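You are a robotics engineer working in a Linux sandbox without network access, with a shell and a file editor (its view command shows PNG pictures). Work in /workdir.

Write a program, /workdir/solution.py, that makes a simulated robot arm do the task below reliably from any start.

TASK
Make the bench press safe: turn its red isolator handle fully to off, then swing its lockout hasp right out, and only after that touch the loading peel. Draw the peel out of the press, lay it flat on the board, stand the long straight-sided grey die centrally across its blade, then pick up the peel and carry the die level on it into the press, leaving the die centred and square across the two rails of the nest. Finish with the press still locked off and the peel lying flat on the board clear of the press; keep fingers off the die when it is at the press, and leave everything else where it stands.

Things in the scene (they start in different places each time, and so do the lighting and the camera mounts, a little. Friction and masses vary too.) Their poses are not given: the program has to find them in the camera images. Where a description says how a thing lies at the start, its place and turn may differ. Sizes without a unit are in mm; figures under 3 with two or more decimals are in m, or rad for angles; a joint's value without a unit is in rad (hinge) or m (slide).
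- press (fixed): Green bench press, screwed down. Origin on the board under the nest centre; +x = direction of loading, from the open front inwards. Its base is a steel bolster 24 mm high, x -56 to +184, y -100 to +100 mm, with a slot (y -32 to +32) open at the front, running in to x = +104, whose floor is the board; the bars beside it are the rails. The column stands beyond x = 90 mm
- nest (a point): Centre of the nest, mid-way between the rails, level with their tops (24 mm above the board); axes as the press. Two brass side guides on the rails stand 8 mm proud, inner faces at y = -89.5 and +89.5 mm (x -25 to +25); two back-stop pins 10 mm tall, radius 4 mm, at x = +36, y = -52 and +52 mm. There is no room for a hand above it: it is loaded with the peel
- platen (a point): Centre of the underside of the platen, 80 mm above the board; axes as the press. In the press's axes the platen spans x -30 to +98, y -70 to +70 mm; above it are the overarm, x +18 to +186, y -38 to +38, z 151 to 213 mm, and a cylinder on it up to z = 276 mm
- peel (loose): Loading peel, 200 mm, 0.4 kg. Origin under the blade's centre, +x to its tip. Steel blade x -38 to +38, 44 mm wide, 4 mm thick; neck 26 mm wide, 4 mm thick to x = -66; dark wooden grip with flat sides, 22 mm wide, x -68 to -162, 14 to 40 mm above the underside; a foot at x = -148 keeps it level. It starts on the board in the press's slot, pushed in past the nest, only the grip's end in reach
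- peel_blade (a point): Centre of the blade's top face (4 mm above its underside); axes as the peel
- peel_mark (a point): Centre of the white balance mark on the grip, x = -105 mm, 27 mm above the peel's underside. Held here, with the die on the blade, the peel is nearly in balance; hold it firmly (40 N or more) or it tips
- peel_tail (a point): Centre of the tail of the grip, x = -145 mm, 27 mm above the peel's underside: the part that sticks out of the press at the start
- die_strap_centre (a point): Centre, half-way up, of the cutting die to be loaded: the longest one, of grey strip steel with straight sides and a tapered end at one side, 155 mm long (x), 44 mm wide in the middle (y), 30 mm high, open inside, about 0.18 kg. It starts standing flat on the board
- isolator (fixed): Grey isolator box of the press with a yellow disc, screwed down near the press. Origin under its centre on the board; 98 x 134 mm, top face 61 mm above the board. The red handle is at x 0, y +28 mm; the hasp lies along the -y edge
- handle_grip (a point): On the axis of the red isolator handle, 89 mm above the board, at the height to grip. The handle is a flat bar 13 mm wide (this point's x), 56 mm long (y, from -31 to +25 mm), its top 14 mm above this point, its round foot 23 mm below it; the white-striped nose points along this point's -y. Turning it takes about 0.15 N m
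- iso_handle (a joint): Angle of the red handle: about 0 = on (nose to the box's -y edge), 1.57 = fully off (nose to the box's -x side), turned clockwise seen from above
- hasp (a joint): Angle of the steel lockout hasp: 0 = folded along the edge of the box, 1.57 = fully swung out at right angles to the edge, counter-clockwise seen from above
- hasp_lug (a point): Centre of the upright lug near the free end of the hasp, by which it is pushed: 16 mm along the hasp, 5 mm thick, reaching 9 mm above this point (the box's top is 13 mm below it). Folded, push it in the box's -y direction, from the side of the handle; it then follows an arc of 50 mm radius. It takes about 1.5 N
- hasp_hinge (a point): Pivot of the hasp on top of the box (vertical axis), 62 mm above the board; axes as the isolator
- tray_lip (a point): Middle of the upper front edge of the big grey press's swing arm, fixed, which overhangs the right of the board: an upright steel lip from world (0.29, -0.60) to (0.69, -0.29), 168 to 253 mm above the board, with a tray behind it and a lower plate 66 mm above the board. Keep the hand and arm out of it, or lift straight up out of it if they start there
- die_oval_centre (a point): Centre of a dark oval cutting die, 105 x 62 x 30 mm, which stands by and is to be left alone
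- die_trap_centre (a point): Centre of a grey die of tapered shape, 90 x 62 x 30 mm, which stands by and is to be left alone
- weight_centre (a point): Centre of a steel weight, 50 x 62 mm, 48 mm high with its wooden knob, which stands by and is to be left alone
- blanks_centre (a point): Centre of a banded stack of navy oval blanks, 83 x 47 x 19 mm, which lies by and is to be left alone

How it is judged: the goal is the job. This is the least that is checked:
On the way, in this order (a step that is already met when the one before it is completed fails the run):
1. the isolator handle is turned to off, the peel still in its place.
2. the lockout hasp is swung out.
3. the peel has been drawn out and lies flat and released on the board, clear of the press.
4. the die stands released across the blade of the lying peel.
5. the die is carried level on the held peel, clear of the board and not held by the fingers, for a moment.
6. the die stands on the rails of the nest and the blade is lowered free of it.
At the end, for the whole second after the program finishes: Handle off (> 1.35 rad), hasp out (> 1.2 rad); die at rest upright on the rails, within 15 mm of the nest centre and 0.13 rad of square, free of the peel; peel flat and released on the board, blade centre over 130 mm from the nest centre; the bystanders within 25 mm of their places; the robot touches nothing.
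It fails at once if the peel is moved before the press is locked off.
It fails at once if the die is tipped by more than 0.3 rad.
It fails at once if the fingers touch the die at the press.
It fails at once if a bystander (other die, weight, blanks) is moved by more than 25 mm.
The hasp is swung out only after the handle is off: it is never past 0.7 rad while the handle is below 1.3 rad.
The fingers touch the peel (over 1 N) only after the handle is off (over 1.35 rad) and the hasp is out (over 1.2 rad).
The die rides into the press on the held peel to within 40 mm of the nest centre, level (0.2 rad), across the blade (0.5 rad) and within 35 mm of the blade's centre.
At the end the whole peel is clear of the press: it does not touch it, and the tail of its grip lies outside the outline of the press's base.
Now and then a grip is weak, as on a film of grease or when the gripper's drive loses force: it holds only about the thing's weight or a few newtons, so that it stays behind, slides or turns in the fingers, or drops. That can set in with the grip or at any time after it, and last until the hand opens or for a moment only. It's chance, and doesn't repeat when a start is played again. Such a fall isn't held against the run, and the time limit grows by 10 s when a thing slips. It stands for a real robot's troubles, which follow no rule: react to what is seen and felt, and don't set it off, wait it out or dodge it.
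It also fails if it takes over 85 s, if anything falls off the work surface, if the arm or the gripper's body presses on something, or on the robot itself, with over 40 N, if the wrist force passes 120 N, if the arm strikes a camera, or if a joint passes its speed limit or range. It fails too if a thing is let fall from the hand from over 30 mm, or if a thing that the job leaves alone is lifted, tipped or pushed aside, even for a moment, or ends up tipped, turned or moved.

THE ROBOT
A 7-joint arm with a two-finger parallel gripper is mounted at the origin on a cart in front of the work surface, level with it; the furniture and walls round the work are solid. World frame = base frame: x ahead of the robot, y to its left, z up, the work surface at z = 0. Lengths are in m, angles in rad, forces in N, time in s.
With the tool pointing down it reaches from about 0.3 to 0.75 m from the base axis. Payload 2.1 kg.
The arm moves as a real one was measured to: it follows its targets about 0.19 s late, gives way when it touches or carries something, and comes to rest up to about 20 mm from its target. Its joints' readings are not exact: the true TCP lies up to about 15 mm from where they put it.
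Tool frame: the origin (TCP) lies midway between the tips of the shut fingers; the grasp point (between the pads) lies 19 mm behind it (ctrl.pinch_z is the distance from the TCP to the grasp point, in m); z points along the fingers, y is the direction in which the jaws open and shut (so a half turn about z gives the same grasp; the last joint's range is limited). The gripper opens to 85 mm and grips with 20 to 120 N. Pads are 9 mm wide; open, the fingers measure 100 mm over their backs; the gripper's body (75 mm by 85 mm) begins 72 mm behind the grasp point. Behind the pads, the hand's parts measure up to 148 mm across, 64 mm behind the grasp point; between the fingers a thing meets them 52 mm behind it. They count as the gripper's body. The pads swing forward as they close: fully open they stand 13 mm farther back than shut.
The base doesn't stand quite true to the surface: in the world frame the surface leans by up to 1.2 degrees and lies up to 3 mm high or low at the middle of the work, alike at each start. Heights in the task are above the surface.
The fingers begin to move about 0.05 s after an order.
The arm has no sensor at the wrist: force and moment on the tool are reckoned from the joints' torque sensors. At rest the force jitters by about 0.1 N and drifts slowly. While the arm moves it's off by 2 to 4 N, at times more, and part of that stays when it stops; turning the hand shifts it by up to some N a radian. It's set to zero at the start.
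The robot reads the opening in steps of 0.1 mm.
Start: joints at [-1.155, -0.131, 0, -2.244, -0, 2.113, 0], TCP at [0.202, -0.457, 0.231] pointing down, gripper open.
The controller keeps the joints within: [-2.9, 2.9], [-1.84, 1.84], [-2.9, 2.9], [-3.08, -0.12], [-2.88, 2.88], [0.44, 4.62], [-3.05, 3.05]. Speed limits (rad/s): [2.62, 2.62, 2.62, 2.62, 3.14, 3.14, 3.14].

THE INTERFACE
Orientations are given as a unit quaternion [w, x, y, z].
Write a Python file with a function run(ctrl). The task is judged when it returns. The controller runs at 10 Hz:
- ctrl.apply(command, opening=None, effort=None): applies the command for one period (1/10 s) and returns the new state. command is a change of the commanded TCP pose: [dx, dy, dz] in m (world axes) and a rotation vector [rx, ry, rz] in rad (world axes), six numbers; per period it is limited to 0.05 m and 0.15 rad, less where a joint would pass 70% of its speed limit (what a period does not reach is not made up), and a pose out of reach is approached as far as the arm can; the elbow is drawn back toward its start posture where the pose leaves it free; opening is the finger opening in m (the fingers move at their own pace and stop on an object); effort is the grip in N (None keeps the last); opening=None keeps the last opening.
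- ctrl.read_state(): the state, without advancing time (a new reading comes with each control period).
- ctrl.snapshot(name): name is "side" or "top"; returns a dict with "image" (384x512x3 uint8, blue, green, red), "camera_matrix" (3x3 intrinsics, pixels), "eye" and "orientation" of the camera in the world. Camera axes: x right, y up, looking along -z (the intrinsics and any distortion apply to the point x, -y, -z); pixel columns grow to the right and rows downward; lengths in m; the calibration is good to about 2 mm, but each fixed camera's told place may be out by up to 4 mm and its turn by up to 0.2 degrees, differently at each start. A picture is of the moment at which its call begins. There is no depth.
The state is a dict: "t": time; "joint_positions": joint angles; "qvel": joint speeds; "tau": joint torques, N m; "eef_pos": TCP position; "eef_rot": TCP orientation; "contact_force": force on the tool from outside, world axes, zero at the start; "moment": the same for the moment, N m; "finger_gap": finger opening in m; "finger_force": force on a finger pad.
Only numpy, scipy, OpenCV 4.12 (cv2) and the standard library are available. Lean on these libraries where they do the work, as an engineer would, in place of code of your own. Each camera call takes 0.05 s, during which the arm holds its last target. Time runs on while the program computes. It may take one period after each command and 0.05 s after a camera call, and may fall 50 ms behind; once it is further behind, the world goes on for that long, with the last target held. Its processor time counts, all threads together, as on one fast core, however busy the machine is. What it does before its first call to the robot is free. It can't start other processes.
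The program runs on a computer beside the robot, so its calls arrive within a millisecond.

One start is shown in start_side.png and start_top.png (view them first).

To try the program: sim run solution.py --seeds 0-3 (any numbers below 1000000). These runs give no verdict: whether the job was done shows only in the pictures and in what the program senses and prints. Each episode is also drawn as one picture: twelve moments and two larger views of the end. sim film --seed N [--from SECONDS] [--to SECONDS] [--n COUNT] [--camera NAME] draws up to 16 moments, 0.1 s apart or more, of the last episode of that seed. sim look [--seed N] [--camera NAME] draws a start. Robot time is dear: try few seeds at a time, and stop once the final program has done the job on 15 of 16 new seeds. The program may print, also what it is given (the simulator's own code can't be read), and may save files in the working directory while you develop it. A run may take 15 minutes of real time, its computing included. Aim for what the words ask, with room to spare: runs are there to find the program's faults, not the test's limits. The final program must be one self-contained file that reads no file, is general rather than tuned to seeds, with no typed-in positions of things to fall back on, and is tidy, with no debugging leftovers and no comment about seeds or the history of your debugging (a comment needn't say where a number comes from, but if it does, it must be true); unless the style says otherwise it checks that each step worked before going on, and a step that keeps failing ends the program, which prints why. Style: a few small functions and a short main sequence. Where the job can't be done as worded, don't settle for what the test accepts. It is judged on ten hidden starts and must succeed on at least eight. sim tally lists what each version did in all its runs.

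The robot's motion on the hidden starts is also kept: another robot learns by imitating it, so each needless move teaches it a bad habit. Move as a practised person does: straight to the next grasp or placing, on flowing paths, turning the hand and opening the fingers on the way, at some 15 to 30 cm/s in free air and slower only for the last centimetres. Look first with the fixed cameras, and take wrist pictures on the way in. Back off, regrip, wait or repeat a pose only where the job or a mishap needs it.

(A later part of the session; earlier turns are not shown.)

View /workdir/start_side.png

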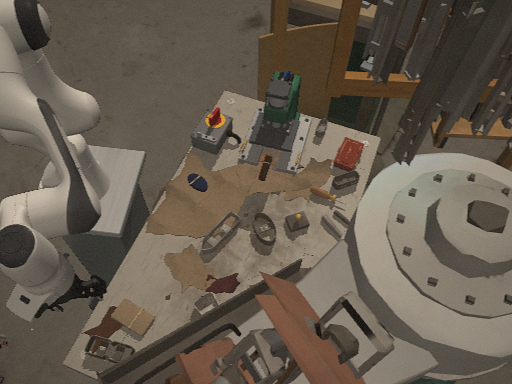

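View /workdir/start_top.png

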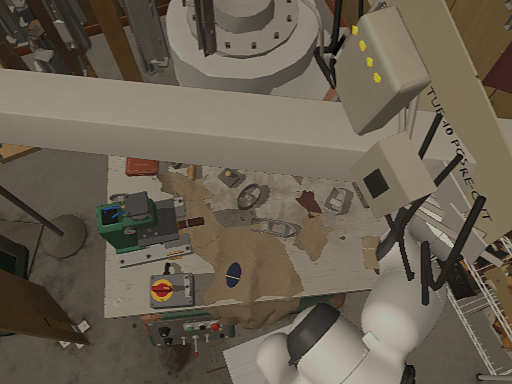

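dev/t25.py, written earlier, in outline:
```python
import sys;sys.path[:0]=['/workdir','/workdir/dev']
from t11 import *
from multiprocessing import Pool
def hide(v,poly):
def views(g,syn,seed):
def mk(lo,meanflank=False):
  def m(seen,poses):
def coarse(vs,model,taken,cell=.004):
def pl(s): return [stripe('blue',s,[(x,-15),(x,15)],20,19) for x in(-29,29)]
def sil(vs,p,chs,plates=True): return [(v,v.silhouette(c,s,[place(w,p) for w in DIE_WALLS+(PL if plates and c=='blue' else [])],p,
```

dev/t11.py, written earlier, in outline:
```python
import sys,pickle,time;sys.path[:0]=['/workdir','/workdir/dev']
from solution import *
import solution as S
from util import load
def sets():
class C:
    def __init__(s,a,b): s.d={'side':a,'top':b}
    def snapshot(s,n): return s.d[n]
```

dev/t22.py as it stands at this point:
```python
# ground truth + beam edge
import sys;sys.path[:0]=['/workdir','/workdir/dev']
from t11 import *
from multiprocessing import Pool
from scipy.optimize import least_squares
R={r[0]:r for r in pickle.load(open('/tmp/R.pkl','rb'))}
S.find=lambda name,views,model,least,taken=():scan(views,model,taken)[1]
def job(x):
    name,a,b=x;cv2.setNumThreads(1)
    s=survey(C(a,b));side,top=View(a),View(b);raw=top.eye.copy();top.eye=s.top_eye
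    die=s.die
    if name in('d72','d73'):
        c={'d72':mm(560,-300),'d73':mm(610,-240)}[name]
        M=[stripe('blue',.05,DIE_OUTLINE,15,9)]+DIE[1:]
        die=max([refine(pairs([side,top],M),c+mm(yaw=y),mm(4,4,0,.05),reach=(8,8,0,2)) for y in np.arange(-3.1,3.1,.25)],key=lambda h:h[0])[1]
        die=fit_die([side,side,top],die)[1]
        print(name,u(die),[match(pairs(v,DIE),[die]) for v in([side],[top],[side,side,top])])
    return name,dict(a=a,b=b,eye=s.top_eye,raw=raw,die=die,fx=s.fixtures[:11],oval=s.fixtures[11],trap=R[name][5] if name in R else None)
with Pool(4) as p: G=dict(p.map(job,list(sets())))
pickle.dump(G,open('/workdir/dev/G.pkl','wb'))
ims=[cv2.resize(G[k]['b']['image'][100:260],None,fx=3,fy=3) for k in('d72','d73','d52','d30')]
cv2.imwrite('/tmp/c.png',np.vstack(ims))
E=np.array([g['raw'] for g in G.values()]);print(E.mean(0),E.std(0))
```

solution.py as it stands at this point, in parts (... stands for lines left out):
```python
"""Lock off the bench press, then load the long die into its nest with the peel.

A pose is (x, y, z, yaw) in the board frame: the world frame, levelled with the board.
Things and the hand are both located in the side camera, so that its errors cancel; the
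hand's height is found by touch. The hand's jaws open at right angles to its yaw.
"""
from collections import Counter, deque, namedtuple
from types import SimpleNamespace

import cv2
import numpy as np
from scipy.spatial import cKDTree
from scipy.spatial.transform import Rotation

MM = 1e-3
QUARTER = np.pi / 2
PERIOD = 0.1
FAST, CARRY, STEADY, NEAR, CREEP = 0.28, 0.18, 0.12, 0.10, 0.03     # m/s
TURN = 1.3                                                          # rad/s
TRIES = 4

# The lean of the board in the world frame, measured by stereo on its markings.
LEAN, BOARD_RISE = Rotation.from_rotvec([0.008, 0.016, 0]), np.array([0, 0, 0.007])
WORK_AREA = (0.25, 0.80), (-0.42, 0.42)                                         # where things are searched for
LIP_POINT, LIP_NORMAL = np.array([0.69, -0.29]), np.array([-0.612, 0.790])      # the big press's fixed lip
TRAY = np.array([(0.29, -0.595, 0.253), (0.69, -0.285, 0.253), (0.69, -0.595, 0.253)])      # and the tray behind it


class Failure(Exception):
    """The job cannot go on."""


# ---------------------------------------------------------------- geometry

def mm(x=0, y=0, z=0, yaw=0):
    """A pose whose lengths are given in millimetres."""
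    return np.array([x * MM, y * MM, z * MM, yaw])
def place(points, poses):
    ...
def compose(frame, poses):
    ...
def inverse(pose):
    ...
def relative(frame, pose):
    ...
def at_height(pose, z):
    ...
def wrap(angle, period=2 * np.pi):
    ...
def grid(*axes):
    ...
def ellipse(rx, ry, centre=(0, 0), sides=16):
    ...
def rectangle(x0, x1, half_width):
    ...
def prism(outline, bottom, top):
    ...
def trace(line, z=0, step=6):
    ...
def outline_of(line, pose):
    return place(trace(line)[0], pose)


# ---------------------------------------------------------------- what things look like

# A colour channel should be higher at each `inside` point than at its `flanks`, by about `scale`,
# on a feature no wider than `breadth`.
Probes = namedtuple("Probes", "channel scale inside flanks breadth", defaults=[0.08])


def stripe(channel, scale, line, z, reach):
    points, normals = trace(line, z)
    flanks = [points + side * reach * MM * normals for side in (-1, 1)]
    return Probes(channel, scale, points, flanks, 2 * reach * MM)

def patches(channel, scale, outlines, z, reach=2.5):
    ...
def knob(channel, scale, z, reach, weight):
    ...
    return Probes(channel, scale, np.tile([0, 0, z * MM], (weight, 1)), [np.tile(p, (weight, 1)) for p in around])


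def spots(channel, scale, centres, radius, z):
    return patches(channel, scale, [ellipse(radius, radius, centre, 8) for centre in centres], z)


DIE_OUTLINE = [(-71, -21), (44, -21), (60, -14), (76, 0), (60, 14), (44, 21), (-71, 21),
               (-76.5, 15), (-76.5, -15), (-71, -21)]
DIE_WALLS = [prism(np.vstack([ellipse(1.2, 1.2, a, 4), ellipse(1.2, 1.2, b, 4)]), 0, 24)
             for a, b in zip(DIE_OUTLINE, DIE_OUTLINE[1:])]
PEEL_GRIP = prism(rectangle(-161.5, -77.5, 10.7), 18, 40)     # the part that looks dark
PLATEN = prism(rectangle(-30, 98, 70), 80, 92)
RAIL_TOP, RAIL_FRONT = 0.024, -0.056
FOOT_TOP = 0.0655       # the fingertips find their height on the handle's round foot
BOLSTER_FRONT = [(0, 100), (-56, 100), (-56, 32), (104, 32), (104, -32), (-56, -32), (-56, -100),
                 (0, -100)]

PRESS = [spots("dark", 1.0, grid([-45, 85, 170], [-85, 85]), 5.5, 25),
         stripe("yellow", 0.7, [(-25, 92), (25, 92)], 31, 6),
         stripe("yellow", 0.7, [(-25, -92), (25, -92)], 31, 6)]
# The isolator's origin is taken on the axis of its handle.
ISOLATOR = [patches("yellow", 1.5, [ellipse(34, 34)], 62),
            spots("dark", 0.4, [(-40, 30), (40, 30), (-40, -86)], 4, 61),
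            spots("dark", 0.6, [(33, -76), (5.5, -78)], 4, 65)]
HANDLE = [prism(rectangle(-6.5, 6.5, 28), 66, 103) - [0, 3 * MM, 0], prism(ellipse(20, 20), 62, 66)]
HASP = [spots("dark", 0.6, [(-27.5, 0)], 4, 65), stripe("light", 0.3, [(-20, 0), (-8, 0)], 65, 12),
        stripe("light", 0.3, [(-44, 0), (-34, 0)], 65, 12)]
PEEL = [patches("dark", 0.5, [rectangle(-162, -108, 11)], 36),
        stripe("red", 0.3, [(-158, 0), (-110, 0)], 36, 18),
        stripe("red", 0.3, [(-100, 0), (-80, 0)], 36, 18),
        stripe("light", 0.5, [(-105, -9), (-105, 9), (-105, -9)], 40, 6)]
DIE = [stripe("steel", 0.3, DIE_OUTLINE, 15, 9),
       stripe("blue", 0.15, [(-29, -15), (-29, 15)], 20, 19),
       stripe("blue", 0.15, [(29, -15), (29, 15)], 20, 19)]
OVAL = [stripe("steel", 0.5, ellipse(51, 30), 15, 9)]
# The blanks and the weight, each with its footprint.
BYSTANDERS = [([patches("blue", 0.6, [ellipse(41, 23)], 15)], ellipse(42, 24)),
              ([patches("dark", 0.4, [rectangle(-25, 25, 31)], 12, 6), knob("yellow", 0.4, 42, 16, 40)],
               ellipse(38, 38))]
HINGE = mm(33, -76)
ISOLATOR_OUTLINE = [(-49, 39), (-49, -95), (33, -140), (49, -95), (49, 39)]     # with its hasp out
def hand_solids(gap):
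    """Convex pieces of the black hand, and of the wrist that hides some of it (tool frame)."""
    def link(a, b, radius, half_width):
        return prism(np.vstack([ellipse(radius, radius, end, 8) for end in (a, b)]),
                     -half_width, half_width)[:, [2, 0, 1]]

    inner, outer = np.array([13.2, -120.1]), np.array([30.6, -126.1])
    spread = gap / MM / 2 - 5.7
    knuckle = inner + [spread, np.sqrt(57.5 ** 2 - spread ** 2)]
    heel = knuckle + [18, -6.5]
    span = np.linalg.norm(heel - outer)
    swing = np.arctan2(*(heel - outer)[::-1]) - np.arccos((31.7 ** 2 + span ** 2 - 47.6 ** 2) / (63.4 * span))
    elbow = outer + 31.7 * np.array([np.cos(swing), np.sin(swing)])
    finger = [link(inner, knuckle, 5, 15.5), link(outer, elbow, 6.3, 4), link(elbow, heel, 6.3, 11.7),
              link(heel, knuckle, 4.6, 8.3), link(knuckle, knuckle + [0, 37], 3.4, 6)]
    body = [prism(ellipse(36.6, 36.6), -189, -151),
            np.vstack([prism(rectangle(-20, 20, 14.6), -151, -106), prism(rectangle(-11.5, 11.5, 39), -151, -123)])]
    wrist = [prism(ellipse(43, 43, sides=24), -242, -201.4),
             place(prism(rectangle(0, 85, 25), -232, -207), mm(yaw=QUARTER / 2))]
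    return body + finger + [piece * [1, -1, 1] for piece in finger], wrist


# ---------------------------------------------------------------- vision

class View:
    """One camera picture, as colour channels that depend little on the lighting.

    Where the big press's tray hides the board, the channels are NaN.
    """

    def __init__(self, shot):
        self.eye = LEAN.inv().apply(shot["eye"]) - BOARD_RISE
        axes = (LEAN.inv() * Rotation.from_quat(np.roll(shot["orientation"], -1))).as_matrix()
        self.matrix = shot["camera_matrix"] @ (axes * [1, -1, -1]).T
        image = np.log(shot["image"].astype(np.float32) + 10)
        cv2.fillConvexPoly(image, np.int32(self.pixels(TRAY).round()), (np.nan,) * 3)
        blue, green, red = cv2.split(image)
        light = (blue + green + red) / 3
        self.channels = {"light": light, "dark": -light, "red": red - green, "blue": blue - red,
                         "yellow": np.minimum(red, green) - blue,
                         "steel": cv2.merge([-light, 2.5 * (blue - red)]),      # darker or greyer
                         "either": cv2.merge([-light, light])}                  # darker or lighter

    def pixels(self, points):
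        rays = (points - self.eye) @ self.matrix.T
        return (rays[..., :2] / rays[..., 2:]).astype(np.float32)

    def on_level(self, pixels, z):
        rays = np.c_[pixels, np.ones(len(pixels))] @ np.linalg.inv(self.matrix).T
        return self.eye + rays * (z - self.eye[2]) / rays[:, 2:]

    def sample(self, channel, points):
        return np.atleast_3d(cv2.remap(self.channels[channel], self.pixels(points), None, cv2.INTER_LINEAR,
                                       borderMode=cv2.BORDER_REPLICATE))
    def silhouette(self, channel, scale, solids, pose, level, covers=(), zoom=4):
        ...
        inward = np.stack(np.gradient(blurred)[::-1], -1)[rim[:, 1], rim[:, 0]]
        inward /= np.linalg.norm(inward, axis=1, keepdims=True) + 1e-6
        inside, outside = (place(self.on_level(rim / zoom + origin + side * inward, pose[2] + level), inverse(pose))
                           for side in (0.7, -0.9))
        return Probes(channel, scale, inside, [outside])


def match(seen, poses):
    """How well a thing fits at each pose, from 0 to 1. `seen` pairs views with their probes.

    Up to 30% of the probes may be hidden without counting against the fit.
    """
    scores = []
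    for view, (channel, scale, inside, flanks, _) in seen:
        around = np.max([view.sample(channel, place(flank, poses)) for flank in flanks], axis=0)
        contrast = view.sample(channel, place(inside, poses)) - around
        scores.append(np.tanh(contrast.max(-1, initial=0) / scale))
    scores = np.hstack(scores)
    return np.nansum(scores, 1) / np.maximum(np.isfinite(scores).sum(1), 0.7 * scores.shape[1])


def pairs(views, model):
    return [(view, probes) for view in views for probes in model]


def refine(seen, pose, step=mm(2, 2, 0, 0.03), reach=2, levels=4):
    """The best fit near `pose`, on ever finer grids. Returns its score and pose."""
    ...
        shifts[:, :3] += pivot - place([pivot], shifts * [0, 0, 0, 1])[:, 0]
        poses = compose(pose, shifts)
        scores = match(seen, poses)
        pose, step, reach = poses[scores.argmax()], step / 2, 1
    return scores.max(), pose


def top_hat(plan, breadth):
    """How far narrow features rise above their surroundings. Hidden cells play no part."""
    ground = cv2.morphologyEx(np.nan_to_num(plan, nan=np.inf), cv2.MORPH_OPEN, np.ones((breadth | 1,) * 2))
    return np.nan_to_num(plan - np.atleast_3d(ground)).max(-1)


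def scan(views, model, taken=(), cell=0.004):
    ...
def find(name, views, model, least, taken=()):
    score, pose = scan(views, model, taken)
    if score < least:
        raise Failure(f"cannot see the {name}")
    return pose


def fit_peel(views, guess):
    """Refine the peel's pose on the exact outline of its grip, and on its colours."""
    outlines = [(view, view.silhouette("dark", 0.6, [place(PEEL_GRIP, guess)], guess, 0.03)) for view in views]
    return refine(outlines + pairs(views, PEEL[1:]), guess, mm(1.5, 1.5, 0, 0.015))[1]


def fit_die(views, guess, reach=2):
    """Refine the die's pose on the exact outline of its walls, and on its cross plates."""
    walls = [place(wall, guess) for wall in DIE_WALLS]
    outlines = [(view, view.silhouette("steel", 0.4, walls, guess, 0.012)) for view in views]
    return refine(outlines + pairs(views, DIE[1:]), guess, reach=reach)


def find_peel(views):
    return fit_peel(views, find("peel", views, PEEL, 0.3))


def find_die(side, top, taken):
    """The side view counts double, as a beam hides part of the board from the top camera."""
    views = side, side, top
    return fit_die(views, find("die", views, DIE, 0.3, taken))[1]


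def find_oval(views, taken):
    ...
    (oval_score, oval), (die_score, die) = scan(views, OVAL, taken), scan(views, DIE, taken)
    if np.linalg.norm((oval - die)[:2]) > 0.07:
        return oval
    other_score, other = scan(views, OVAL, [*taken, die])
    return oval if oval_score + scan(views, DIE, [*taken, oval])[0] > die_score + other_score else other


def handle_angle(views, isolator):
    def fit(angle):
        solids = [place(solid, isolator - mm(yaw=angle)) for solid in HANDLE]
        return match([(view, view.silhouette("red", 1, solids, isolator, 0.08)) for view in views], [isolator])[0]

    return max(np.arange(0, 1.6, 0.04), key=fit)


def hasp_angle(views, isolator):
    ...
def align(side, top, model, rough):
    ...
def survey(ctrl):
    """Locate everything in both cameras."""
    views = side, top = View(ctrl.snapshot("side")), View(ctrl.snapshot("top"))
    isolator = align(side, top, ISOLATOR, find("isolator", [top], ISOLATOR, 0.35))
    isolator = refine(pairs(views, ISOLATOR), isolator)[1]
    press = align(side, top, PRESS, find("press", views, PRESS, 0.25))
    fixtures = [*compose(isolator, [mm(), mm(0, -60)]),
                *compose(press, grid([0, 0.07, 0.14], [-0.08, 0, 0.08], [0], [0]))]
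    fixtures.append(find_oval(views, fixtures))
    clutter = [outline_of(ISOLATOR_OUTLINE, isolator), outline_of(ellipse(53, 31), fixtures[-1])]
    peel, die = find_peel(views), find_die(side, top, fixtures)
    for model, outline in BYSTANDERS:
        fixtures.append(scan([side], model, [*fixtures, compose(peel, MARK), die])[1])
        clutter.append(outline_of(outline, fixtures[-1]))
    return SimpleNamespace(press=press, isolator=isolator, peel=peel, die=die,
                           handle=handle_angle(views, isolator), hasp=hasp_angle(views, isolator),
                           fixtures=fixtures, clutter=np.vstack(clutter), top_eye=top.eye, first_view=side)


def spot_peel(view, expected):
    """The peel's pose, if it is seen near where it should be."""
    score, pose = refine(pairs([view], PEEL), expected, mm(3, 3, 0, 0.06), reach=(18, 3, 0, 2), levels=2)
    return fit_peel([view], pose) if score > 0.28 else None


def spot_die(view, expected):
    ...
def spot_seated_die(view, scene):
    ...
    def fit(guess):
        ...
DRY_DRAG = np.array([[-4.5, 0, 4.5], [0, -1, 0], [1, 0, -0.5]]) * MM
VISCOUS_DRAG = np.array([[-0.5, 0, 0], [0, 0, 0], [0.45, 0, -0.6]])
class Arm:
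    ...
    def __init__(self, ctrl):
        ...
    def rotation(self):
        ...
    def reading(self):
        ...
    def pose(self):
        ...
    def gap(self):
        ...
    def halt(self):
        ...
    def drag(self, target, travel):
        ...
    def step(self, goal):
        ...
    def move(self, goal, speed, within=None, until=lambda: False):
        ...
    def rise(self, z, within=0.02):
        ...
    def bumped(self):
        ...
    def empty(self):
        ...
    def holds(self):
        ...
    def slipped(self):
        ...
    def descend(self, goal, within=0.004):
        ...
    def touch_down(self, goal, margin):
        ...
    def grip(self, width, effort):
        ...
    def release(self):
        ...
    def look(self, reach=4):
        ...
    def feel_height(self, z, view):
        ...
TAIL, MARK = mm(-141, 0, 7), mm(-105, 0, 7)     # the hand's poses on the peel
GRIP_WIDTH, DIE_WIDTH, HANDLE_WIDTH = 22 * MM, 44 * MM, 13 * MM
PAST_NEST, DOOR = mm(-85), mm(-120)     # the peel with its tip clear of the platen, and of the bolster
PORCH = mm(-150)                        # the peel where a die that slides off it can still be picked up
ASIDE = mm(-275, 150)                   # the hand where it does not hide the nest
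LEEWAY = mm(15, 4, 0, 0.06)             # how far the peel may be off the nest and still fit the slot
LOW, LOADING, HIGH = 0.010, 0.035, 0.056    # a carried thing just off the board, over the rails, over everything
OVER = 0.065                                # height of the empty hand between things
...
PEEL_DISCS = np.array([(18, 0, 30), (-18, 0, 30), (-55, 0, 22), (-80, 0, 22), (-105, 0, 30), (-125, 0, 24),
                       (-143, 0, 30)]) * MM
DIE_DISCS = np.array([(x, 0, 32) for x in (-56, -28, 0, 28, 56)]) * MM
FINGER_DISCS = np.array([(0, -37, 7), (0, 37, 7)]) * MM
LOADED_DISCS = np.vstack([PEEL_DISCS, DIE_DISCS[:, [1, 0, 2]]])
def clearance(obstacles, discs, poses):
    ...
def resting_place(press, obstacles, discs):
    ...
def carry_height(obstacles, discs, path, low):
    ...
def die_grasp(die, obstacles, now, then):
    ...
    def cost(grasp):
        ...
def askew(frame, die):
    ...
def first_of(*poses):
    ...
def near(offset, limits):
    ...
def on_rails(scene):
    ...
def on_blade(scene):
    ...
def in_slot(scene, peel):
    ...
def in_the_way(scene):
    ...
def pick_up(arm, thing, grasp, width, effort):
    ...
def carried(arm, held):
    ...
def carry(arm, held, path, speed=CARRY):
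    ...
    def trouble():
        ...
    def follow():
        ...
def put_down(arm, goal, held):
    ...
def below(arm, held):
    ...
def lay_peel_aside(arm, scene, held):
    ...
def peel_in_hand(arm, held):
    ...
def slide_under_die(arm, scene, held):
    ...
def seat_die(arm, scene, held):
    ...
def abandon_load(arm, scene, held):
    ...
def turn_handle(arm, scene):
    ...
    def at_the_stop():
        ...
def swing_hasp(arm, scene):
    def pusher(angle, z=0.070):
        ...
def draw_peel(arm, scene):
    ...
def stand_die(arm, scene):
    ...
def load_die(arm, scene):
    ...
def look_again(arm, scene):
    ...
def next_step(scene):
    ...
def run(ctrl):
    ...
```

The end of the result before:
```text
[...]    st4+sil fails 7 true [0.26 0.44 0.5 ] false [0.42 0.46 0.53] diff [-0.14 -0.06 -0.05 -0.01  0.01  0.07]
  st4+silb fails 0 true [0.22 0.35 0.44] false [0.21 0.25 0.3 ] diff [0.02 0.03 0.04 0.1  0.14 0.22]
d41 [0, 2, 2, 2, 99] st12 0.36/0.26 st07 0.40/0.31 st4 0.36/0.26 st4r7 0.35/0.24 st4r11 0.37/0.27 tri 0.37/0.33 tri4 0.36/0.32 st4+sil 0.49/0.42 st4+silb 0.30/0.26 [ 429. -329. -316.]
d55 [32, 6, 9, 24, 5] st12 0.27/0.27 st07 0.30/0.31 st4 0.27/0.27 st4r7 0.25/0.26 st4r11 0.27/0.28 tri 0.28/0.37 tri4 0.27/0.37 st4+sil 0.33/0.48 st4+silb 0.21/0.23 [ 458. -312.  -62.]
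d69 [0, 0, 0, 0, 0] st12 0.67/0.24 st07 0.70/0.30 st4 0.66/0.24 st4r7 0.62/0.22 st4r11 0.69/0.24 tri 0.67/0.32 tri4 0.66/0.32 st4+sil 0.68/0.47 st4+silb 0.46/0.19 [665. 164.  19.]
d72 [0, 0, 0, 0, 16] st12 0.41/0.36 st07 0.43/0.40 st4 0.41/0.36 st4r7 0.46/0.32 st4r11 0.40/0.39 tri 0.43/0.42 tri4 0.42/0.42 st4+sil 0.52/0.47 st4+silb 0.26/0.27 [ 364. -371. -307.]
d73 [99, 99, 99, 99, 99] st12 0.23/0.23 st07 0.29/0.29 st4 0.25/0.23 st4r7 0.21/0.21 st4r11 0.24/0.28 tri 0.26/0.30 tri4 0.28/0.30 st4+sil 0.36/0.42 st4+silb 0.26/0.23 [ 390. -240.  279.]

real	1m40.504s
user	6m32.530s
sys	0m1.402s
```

```bash
cd /workdir && cp solution.py dev/v16.py && cat > dev/t28.py <<'E'
# fit the tapered die's outline
import sys;sys.path[:0]=['/workdir','/workdir/dev']
from t25 import *
from scipy.optimize import minimize
S.match=mk(-1)
D=[(views(g,0,0),g['trap']) for k,g in G.items() if g['trap'] is not None and g['trap'][1]<-.3 and g['trap'][0]>.4][:40]
def M(p):
    L,a,b,c,px=p;T=[(-L,-a+c),(-L+c,-a),(L-c,-b),(L,-b+c),(L,b-c),(L-c,b),(-L+c,a),(-L,a-c),(-L,-a+c)]
    return [stripe('steel',.12,T,15,9),stripe('blue',.05,[(px,-17),(px,17)],20,24)]
p=np.array([44,30,21,4,0.])
for it in range(3):
    D=[(v,max([refine(pairs(v,M(p)),q) for q in(t,t+mm(yaw=np.pi))],key=lambda h:h[0])[1]) for v,t in D]
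    f=lambda p:-np.mean([S.match(pairs(v,M(p)),[t])[0] for v,t in D])
    r=minimize(f,p,method='Nelder-Mead',options=dict(initial_simplex=np.vstack([p,p+2*np.eye(5)]),maxfev=120));p=r.x;print(p,r.fun)
import v16
print(np.sort([g['fx'][0][:2] for g in G.values()],0)[[0,-1]])
E
python3 dev/t28.py
```

```text
[43.3  29.77 21.9   5.61 -1.47] -0.6265586585621887
[43.14 29.6  22.    5.53 -9.57] -0.6538248987107871
[43.13 29.6  22.    5.53 -9.56] -0.6583438370587016
[[0.35 0.22]
 [0.43 0.33]]
```

```bash
cd /workdir && python3 - <<'E'
s=open('solution.py').read()
def rep(a,b):
    global s
    assert s.count(a)==1,a
    s=s.replace(a,b)
def cut(a,b,new):
    global s
    i=s.index(a);j=s.index(b,i);s=s[:i]+new+s[j:]
rep('''from collections import Counter, deque, namedtuple
''','''from collections import Counter, deque, namedtuple
from copy import copy
''')
cut('WORK_AREA = ','\n\nclass Failure','''WORK_AREA = (0.31, 0.78), (-0.43, 0.42)                                         # where things are searched for
LIP_POINT, LIP_NORMAL = np.array([0.69, -0.29]), np.array([-0.612, 0.790])      # the big press's fixed lip
# Furniture that hides some of the board: the tray behind the lip, and an overhead beam (found by parallax).
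SCREENS = [np.array([(0.29, -0.595, 0.253), (0.69, -0.285, 0.253), (0.69, -0.595, 0.253)]),
           np.array([(0.373, 0.24, 1.024), (0.159, -0.18, 1.013), (0.31, -0.18, 1.013), (0.52, 0.24, 1.024)])]
''')
rep('''# on a feature no wider than `breadth`.
Probes = namedtuple("Probes", "channel scale inside flanks breadth", defaults=[0.08])
''','''# on a feature no wider than `breadth`. A probe scores from `worst` to 1.
Probes = namedtuple("Probes", "channel scale inside flanks breadth worst", defaults=[0.08, 0])
''')
rep('''DIE_OUTLINE = [''','''def die_model(outline, plates=()):
    """A die's walls, and the cross plates at the given x. Contrast of the wrong sign counts against it."""
    model = [stripe("steel", 0.12, outline, 15, 9)]
    model += [stripe("blue", 0.05, [(x, -15), (x, 15)], 20, 20) for x in plates]
    return [probes._replace(worst=-1) for probes in model]


DIE_OUTLINE = [''')
cut('DIE = [stripe("steel"','HINGE = ','''DIE_PLATES = [stripe("blue", 0.15, [(x, -15), (x, 15)], 20, 19) for x in (-29, 29)]
TAPERED_OUTLINE = [(-38, -30), (38, -22), (43, -16), (43, 16), (38, 22), (-38, 30), (-43, 24), (-43, -24), (-38, -30)]
# The loose things on the open board, each with its footprint.
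DIES = {"long die": (die_model(DIE_OUTLINE, [-29, 29]), DIE_OUTLINE),
        "oval die": (die_model(ellipse(51, 30)), ellipse(53, 31)),
        "tapered die": (die_model(TAPERED_OUTLINE, [-9]), TAPERED_OUTLINE)}
BLANKS = [patches("blue", 0.6, [ellipse(41, 23)], 15)], ellipse(42, 24)
WEIGHT = [patches("dark", 0.4, [rectangle(-25, 25, 31)], 12, 6), knob("yellow", 0.4, 42, 16, 40)], ellipse(38, 38)

''')
rep('''    """One camera picture, as colour channels that depend little on the lighting.

    Where the big press's tray hides the board, the channels are NaN.
    """
''','''    """One camera picture, as colour channels that depend little on the lighting. Hidden parts read as NaN."""
''')
rep('''        image = np.log(shot["image"].astype(np.float32) + 10)
        cv2.fillConvexPoly(image, np.int32(self.pixels(TRAY).round()), (np.nan,) * 3)
        blue, green, red = cv2.split(image)
''','''        blue, green, red = cv2.split(np.log(shot["image"].astype(np.float32) + 10))
''')
rep('''                         "either": cv2.merge([-light, light])}                  # darker or lighter
''','''                         "either": cv2.merge([-light, light])}                  # darker or lighter
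        self.channels = self.without(SCREENS).channels

    def without(self, solids):
        """A copy in which whatever these convex solids cover is hidden."""
        view = copy(self)
        view.channels = {name: channel.copy() for name, channel in self.channels.items()}
        for solid in solids:
            hull = cv2.convexHull(np.int32(self.pixels(solid).round()))
            for channel in view.channels.values():
                cv2.fillConvexPoly(channel, hull, (np.nan, np.nan))
        return view
''')
cut('def match(','def pairs(','''def match(seen, poses):
    """How well a thing fits at each pose, 1 at best and less if partly hidden. `seen` pairs views with probes."""
    scores = []
    for view, probes in seen:
        around = np.max([view.sample(probes.channel, place(flank, poses)) for flank in probes.flanks], axis=0)
        contrast = view.sample(probes.channel, place(probes.inside, poses)) - around
        scores.append(np.tanh(contrast.max(-1) / probes.scale).clip(probes.worst))
    scores = np.hstack(scores)
    return np.nansum(scores, 1) / np.sqrt(np.isfinite(scores).sum(1).clip(1) * scores.shape[1])


''')
cut('def top_hat(','def fit_peel(','''def relief(views, probes, points, cell):
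    """A plan of how far narrow features stand out in the probes' channel, made up for hidden parts."""
    window = np.ones((round(probes.breadth / cell) | 1,) * 2)
    total = visible = 0
    for view in views:
        plan = view.sample(probes.channel, points)
        ground = np.atleast_3d(cv2.morphologyEx(np.nan_to_num(plan, nan=np.inf), cv2.MORPH_OPEN, window))
        total = total + np.tanh(np.nan_to_num(plan - ground).max(-1) / probes.scale)
        visible = visible + np.float32(np.isfinite(plan[..., 0]))
    return total / np.sqrt(cv2.blur(visible, (21, 21)) + 0.2)


def scan(views, model, cell=0.004):
    """Search the board for a thing. Returns the best score and pose."""
    half = int(max(np.linalg.norm(probes.inside[:, :2], axis=1).max() for probes in model) / cell) + 6
    xs, ys = (np.arange(low - half * cell, high + half * cell, cell) for low, high in WORK_AREA)
    plans = [relief(views, probes, grid(xs, ys, [probes.inside[0, 2]]).reshape(len(xs), -1, 3), cell)
             for probes in model]
    found = []
    for yaw in np.arange(0, 2 * np.pi, 0.1):
        response = 0
        for plan, (_, _, inside, flanks, *_) in zip(plans, model):
            kernel = np.zeros((2 * half + 1,) * 2, np.float32)
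            for points, weight in [(inside, 1)] + [(flank, -1 / len(flanks)) for flank in flanks]:
                cells = np.rint(place(points, mm(yaw=yaw))[:, :2] / cell).astype(int) + half
                np.add.at(kernel, tuple(cells.T), weight)
            response = response + cv2.matchTemplate(plan, kernel, cv2.TM_CCORR)
        _, peak, _, (j, i) = cv2.minMaxLoc(response)
        found.append((peak, xs[i + half], ys[j + half], 0, wrap(yaw)))
    fits = [refine(pairs(views, model), np.array(hit[1:]), levels=2) for hit in sorted(found)[-10:]]
    return refine(pairs(views, model), max(fits, key=lambda fit: fit[0])[1])


def find(name, views, model, least):
    score, pose = scan(views, model)
    if score < least:
        raise Failure(f"cannot see the {name}")
    return pose


def without(views, solids):
    return [view.without(solids) for view in views]


''')
rep('pairs(views, DIE[1:])','pairs(views, DIE_PLATES)')
cut('def find_die(','def handle_angle(','''def find_die(side, top):
    """The long die. The side view counts double in the last fit, as it also locates the hand."""
    return fit_die([side, side, top], find("long die", [side, top], DIES["long die"][0], 0.22))[1]


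def other_dies(views):
    """The solids of the oval and the tapered die. All dies look alike: the clearest is taken out of view first."""
    solids, left = {}, dict(DIES)
    while left.keys() - {"long die"}:
        hits = {name: scan(without(views, solids.values()), model) for name, (model, _) in left.items()}
        name = max(hits, key=lambda key: hits[key][0])
        solids[name] = place(prism(np.array(left.pop(name)[1]) * 1.08, 0, 30), hits[name][1])
    return [solid for name, solid in solids.items() if name != "long die"]


''')
cut('    fixtures = [*compose(isolator','def spot_peel(','''    peel = find_peel(views)
    standing = [place(prism(ISOLATOR_OUTLINE, 0, 62), isolator), *(place(solid, press) for solid in PRESS_BODY)]
    others = other_dies(without(views, standing))
    die = find_die(*without(views, standing + others))
    for model, outline in BLANKS, WEIGHT:
        others.append(place(prism(outline, 0, 20), scan(without([side], standing + others), model)[1]))
    return SimpleNamespace(press=press, isolator=isolator, peel=peel, die=die,
                           handle=handle_angle(views, isolator), hasp=hasp_angle(views, isolator),
                           standing=standing + others, others=others, top_eye=top.eye, first_view=side)


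''')
rep('''RAIL_TOP, RAIL_FRONT''','''PRESS_BODY = [prism(rectangle(-56, 184, 100), 0, 24), prism(rectangle(18, 186, 38), 0, 276)]
RAIL_TOP, RAIL_FRONT''')
open('solution.py','w').write(s)
E
cat > dev/t29.py <<'E'
import sys;sys.path[:0]=['/workdir','/workdir/dev']
from t11 import *
import v15 as O
from multiprocessing import Pool
G=pickle.load(open('/workdir/dev/G.pkl','rb'))
O.find_die=lambda side,top,taken:O.fit_die(side,O.scan([side,side,top],O.DIE,taken)[1])[1]
V=S.View;_scan=S.scan
def job(x):
    k,syn=x;g=G[k];cv2.setNumThreads(1);log=[]
    def View2(shot):
        v=V(shot)
        if not syn: return v
        r=np.random.default_rng(len(k)+int(k[1:])+1000*syn)
        if shot is g['b']: return v.without([place(np.array([(-95,-45,0),(95,-45,0),(95,45,0),(-95,45,0)])*MM+[0,0,.012],g['die'])])
        f=g['die']+mm(yaw=r.uniform(-1,1)+np.pi*r.integers(2))
        return v.without([place(np.array([(15,-60,0),(90,-60,0),(90,60,0),(15,60,0)])*MM+[0,0,.012],f)])
    def scan2(*a,**k):
        r=_scan(*a,**k);log.append(r[0]);return r
    S.View,S.scan=View2,scan2
    t=time.process_time()
    try: s=survey(C(g['a'],g['b']))
    except Failure as e: return k,syn,None,np.array(log)
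    t=time.process_time()-t
    d=lambda p,q:1e3*np.linalg.norm((p[:2]-q[:2]))
    cen=[(o.max(0)+o.min(0))/2 for o in s.others]
    e=[d(s.die,g['die']),100*abs(wrap(s.die[3]-g['die'][3],np.pi)),min(d(c,g['oval']) for c in cen[:2])]
    if not syn:
        o=O.survey(C(g['a'],g['b']))
        e+=[d(s.press,o.press),d(s.isolator,o.isolator),d(s.peel,o.peel),d(cen[2],o.fixtures[12]),d(cen[3],o.fixtures[13]),100*abs(s.handle-o.handle),100*abs(s.hasp-o.hasp),5*(not any(c[1]<-.31 and c[0]<.55 and d(c,g['oval'])>20 for c in cen[:2]))]
    return k,syn,np.array(e),np.array(log),t,u(s.die),[(c[:2]*1e3).round() for c in cen[:2]]
with Pool(4) as p: R=p.map(job,[(k,s) for s in(0,1) for k in G if not(s and k[1:] in('72','73','41','55','69'))],1)
for r in R:
    if r[2] is None or r[2].max()>(4 if not r[1] else 8) or (r[0][1:] in('72','73','41','55','69')): print(*r)
print('t',np.mean([r[4] for r in R if r[2] is not None]))
print('min iso/press/peel',np.min([r[3][:3] for r in R if not r[1]],0))
for s in 0,1: print(np.sort([r[3][-3] for r in R if r[1]==s and r[2] is not None])[:12])
E
time OMP_NUM_THREADS=1 python3 dev/t29.py
```

```text
d2 0 [  1.06   0.75   0.52   0.09   0.43   0.4    0.23 374.18   0.     0.     0.  ] [0.65 0.48 0.71 0.71 0.87 0.7  0.71 0.7  0.7  0.71 0.77 0.1 ] 1.766366809 [624. -98. -68.] [array([ 436., -228.]), array([ 464., -366.])]
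d3 0 [  0.33   0.13   2.14   0.24   0.     0.16   0.14 348.79   0.     0.     0.  ] [0.71 0.59 0.65 0.88 0.76 0.76 0.76 0.76 0.76 0.88 0.8  0.23] 1.654969386 [ 521. -213.  192.] [array([ 605., -165.]), array([ 464., -362.])]
d5 0 [  0.46   2.     1.25   0.5    0.19   0.11   0.04 462.03   0.     2.     0.  ] [0.69 0.56 0.7  0.75 0.78 0.74 0.75 0.74 0.74 0.75 0.66 0.19] 1.598586139 [502. -88. 288.] [array([ 420., -229.]), array([ 508., -349.])]
d6 0 [  1.85   0.5    1.     0.32   0.29   0.82   0.04 308.83   0.     2.     0.  ] [0.66 0.54 0.58 0.91 0.99 0.56 0.91 0.48 0.34 0.83 0.75 0.3 ] 1.604811835 [ 387. -277.  271.] [array([ 558., -178.]), array([ 493., -326.])]
d12 0 [  0.03   0.25   0.54   0.14   0.09   0.1    0.19 351.38   0.     0.     0.  ] [0.64 0.58 0.66 0.92 0.69 0.65 0.69 0.65 0.65 0.92 0.75 0.29] 1.622664682 [ 513. -170. -272.] [array([ 657., -137.]), array([ 489., -353.])]
d15 0 [  0.71   0.37   0.52   0.13   0.     2.08   0.17 478.25   0.     2.     0.  ] [0.63 0.54 0.59 0.91 0.91 0.83 0.91 0.83 0.83 0.91 0.62 0.25] 1.6325354349999994 [ 416. -241.   -2.] [array([ 625., -194.]), array([ 455., -347.])]
d17 0 [  0.15   1.13   1.56   0.11   0.     0.38   0.13 309.92   0.     0.     0.  ] [0.66 0.51 0.67 0.94 0.98 0.78 0.94 0.78 0.78 0.94 0.73 0.32] 1.7252687800000004 [ 455. -221. -279.] [array([ 606., -148.]), array([ 447., -362.])]
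d18 0 [  0.68   0.25   0.89   0.09   0.17   0.26   0.12 301.18   0.     2.     0.  ] [0.69 0.56 0.65 0.85 0.98 0.59 0.85 0.56 0.56 0.85 0.77 0.2 ] 1.7353033539999991 [ 573. -193. -244.] [array([489., -90.]), array([ 454., -387.])]
d20 0 [  0.15   0.25   0.13   0.06   0.05   0.71   0.08 453.95   0.     0.     0.  ] [0.6  0.56 0.68 0.93 1.   0.69 0.93 0.69 0.69 0.93 0.74 0.13] 1.6359125509999988 [ 436. -267.   12.] [array([ 599., -158.]), array([ 474., -395.])]
d25 0 [  0.34   0.37   0.35   0.09   0.15   0.37   0.18 276.81   4.     2.     0.  ] [0.68 0.57 0.68 0.66 0.94 0.66 0.66 0.66 0.66 0.72 0.29] 1.6455290050000002 [ 489. -230. -137.] [array([ 635., -144.]), array([ 459., -388.])]
d26 0 [  0.68   0.87   1.5    0.31   0.22   0.6    0.01 336.89   0.     2.     0.  ] [0.63 0.53 0.7  0.82 0.88 0.63 0.82 0.63 0.63 0.82 0.81 0.29] 1.7555964609999997 [ 439. -130. -187.] [array([610., -75.]), array([ 423., -364.])]
d28 0 [  0.08   0.5    0.8    0.19   0.     0.28   0.15 438.75   4.     0.     5.  ] [0.65 0.55 0.66 0.8  0.8  0.47 0.8  0.47 0.31 0.8  0.64 0.15] 1.6314851329999982 [ 390. -198.  -10.] [array([ 593., -151.]), array([689.,  18.])]
d30 0 [0.26 0.25 1.63 0.26 0.25 0.42 0.02 0.17 0.   2.   5.  ] [0.59 0.53 0.67 0.92 0.6  0.51 0.6  0.3  0.3  0.92 0.75 0.58] 1.6408826080000019 [ 378. -321. -154.] [array([ 617., -174.]), array([ 750., -167.])]
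d32 0 [  0.13   0.     1.29   0.06   0.17   0.64   1.93 319.5    4.     0.     0.  ] [0.6  0.51 0.68 0.69 0.62 0.45 0.62 0.43 0.44 0.69 0.54 0.33] 1.6301234910000026 [ 436. -222.  270.] [array([ 615., -162.]), array([ 489., -359.])]
d37 0 [  0.58   0.37   3.29   0.08   0.23   0.41   0.24 136.85   0.     0.     5.  ] [0.69 0.51 0.68 0.86 0.79 0.47 0.79 0.43 0.39 0.86 0.55 0.43] 1.5815101439999992 [ 522. -197.  198.] [array([ 611., -146.]), array([674., -67.])]
d41 0 [0.3  0.   1.05 0.19 0.06 0.78 0.59 0.28 0.   0.   0.  ] [0.65 0.5  0.59 0.28 0.94 0.62 0.36 0.62 0.36 0.53 0.66] 1.6936799580000006 [ 667. -222. -282.] [array([ 461., -280.]), array([ 487., -382.])]
d43 0 [  1.42   0.13   1.08   0.14   0.18   0.89   0.18 411.19   0.     2.     0.  ] [0.64 0.53 0.59 0.84 1.   0.56 0.84 0.52 0.36 0.84 0.71 0.14] 1.8165460029999991 [ 409. -202.  206.] [array([ 588., -128.]), array([ 451., -393.])]
d45 0 [  0.9    0.     1.91   0.01   0.19   4.51   0.13 367.51   0.     0.     0.  ] [0.54 0.49 0.61 0.74 0.92 0.66 0.74 0.66 0.66 0.74 0.76 0.36] 1.737446073000001 [ 472. -231.  274.] [array([ 569., -152.]), array([ 453., -344.])]
d46 0 [  0.75   0.     1.43   0.26   0.33   0.31   0.06 410.61   4.     2.     0.  ] [0.67 0.56 0.71 0.56 0.97 0.5  0.56 0.5  0.5  0.56 0.75 0.05] 1.7471054369999983 [ 526. -254.  216.] [array([ 553., -134.]), array([ 439., -387.])]
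d49 0 [  0.28   0.5    0.95   0.06   0.05   0.19   0.28 324.91   0.     0.     0.  ] [0.66 0.58 0.7  0.93 0.97 0.9  0.93 0.9  0.9  0.93 0.65 0.51] 1.7501471409999994 [ 465. -214.  172.] [array([ 602., -141.]), array([ 428., -354.])]
d55 0 [  0.76   0.75   0.72   0.03   0.31   0.2    0.1  234.02   0.     0.     0.  ] [0.66 0.58 0.68 0.34 0.95 0.67 0.27 0.67 0.27 0.7  0.69] 1.665173098000004 [ 692. -176. -173.] [array([ 411., -259.]), array([ 461., -391.])]
d59 0 [  0.24   0.     1.71   0.19   0.23   1.01   0.07 289.1    0.     0.     5.  ] [0.64 0.46 0.59 0.63 0.87 0.56 0.63 0.4  0.34 0.63 0.49 0.06] 1.7707515280000052 [ 640. -105.  235.] [array([ 394., -262.]), array([461., 236.])]
d61 0 [  0.28   0.38   1.82   0.24   0.25   0.94   0.27 192.47   0.     6.     5.  ] [0.61 0.51 0.62 0.61 0.9  0.63 0.61 0.39 0.37 0.61 0.72 0.27] 1.7613273350000043 [ 621. -203.  -29.] [array([ 462., -245.]), array([717.,  23.])]
d62 0 [  0.28   0.62   0.54   0.14   0.18   0.83 534.61 325.9    0.     0.     5.  ] [0.66 0.56 0.67 0.61 0.99 0.64 0.61 0.39 0.3  0.61 0.21 0.32] 1.785857526000001 [ 598. -193.  -12.] [array([ 400., -241.]), array([444.,  49.])]
d69 0 [  1.09   0.25   1.     0.06   0.17   0.42   0.21 350.04   0.     0.     0.  ] [0.67 0.62 0.69 0.68 0.97 0.78 0.68 0.78 0.68 0.67 0.21] 1.705085988999997 [ 625. -256.   98.] [array([ 311., -288.]), array([ 450., -346.])]
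d70 0 [  0.36   0.38   0.37   0.11   0.06   1.33   0.35 179.02   0.     0.     0.  ] [0.62 0.55 0.74 0.58 0.94 0.61 0.58 0.35 0.41 0.58 0.78 0.47] 1.7952684369999972 [ 608. -210. -188.] [array([ 461., -293.]), array([ 468., -414.])]
d72 0 [  0.27   1.31   0.61   0.12   0.18   0.5    0.17 306.65   4.     0.     0.  ] [0.53 0.5  0.63 0.41 0.95 0.91 0.41 0.91 0.41 0.72 0.3 ] 1.6807963949999944 [ 534. -320. -201.] [array([ 576., -162.]), array([ 394., -361.])]
d73 0 [186.4   68.27   0.09   0.15   0.17   0.61 551.46   0.2    0.     0.     5.  ] [0.63 0.46 0.6  0.31 0.86 0.57 0.26 0.24 0.24 0.26 0.15 0.54] 1.7816326479999987 [ 761. -154. -221.] [array([ 429., -278.]), array([397.,  35.])]
l12 0 [0.08 0.37 1.83 0.28 0.12 0.49 0.36 0.39 4.   0.   5.  ] [0.67 0.46 0.55 0.48 0.9  0.58 0.48 0.35 0.3  0.48 0.46 0.56] 1.7631542350000018 [ 639. -139. -128.] [array([ 441., -259.]), array([ 773., -127.])]
l15 0 [  1.13   0.5    0.54   0.29   0.16   0.12   0.23 282.42   0.     0.     0.  ] [0.51 0.48 0.66 0.92 0.97 0.69 0.92 0.69 0.69 0.92 0.71 0.35] 1.7297462690000032 [554. -47. -70.] [array([ 453., -223.]), array([ 488., -378.])]
l17 0 [  0.23   0.63   0.77   0.16   0.05   1.     0.19 348.56   0.     0.     5.  ] [0.64 0.6  0.66 0.88 0.9  0.4  0.88 0.4  0.31 0.88 0.49 0.19] 1.7810528619999957 [ 511. -205. -247.] [array([ 662., -157.]), array([751., -72.])]
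d0 1 [229.24 110.66   0.75] [0.64 0.5  0.67 0.27 0.94 0.67 0.23 0.67 0.23 0.61 0.68] 1.670044143999995 [ 765. -145. -222.] [array([ 585., -136.]), array([ 450., -407.])]
d8 1 [37.6   6.97  1.02] [0.72 0.57 0.59 0.3  0.96 0.65 0.25 0.65 0.24 0.47 0.63] 1.7384257619999985 [ 630. -155. -307.] [array([ 435., -272.]), array([ 480., -407.])]
d11 1 [50.12 15.47  0.97] [0.64 0.48 0.57 0.32 0.83 0.44 0.32 0.5  0.32 0.49 0.62] 1.7568015379999977 [ 446. -136.  129.] [array([ 577., -114.]), array([ 469., -392.])]
d19 1 [366.37  98.5    1.64] [0.55 0.55 0.65 0.39 0.97 0.52 0.39 0.5  0.33 0.6  0.67] 1.747794704999997 [649.  28. 260.] [array([ 586., -169.]), array([ 456., -402.])]
d22 1 [237.52  89.09   1.48] [0.62 0.52 0.69 0.28 0.98 0.81 0.28 0.81 0.28 0.64 0.68] 1.7523370210000024 [ 763. -140. -221.] [array([ 428., -238.]), array([ 456., -355.])]
d25 1 None [0.68 0.57 0.68 0.2  0.94 0.66 0.2  0.66 0.2 ]
d28 1 [2.6  9.62 0.8 ] [0.65 0.55 0.66 0.21 0.8  0.47 0.21 0.31 0.44 0.64 0.44] 1.6499587800000057 [ 392. -196.  -20.] [array([ 593., -151.]), array([689.,  18.])]
d32 1 None [0.6  0.51 0.68 0.2  0.62 0.43 0.2  0.26 0.2 ]
d44 1 [375.59  69.28   0.9 ] [0.61 0.54 0.7  0.27 0.98 0.61 0.27 0.57 0.27 0.76 0.61] 1.813773175999998 [711.  34.  55.] [array([ 352., -314.]), array([ 453., -383.])]
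d49 1 [52.32  0.16  0.95] [0.66 0.58 0.7  0.38 0.97 0.9  0.38 0.9  0.38 0.65 0.51] 1.8065526419999998 [ 472. -265. -142.] [array([ 602., -141.]), array([ 428., -354.])]
d50 1 None [0.64 0.48 0.58 0.35 0.9  0.84 0.35 0.84 0.2 ]
d56 1 [526.74   2.32   0.46] [0.67 0.52 0.63 0.31 1.   0.74 0.26 0.74 0.26 0.59 0.67] 1.7950913290000017 [773. 156.  -3.] [array([ 602., -169.]), array([ 460., -379.])]
d59 1 None [0.64 0.46 0.59 0.3  0.87 0.56 0.18 0.34 0.18]
d61 1 [46.5   1.28  1.82] [0.61 0.51 0.62 0.38 0.89 0.63 0.39 0.36 0.37 0.39 0.72 0.27] 1.9138269259999987 [ 576. -189.  287.] [array([ 462., -245.]), array([717.,  23.])]
d65 1 [478.3  140.97   0.81] [0.51 0.51 0.57 0.35 0.78 0.74 0.26 0.74 0.26 0.63 0.75] 1.7627747450000015 [779. 118. 111.] [array([ 644., -155.]), array([ 474., -386.])]
d67 1 [10.7  14.25  0.62] [0.62 0.49 0.61 0.39 0.87 0.63 0.42 0.63 0.42 0.57 0.61] 1.805876412999993 [ 489. -219.  130.] [array([ 398., -254.]), array([ 488., -373.])]
l12 1 [43.99  1.28  1.83] [0.67 0.46 0.55 0.35 0.9  0.58 0.35 0.3  0.3  0.35 0.46 0.56] 1.8735996190000037 [626. -97. 187.] [array([ 441., -259.]), array([ 773., -127.])]
l14 1 [637.23  86.66   0.18] [0.67 0.54 0.7  0.32 0.92 0.67 0.32 0.67 0.31 0.76 0.77] 1.8073449299999993 [ 725.  369. -132.] [array([ 446., -283.]), array([ 479., -407.])]
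l15 1 [50.56  2.53  0.54] [0.51 0.48 0.66 0.4  0.97 0.69 0.4  0.69 0.4  0.71 0.35] 1.7945981189999998 [515. -15. 247.] [array([ 453., -223.]), array([ 488., -378.])]
l17 1 [31.38  2.5   0.49] [0.64 0.6  0.66 0.29 0.86 0.43 0.29 0.31 0.29 0.49 0.19] 1.8409271809999979 [ 486. -225. -249.] [array([ 663., -157.]), array([751., -72.])]
t 1.733575604921568
min iso/press/peel [0.51 0.41 0.51]
[0.26 0.27 0.36 0.41 0.48 0.53 0.56 0.57 0.58 0.58 0.59 0.61]
[0.23 0.24 0.26 0.26 0.27 0.28 0.29 0.3  0.31 0.32 0.33 0.34]

real	1m31.129s
user	5m50.659s
sys	0m7.717s
```

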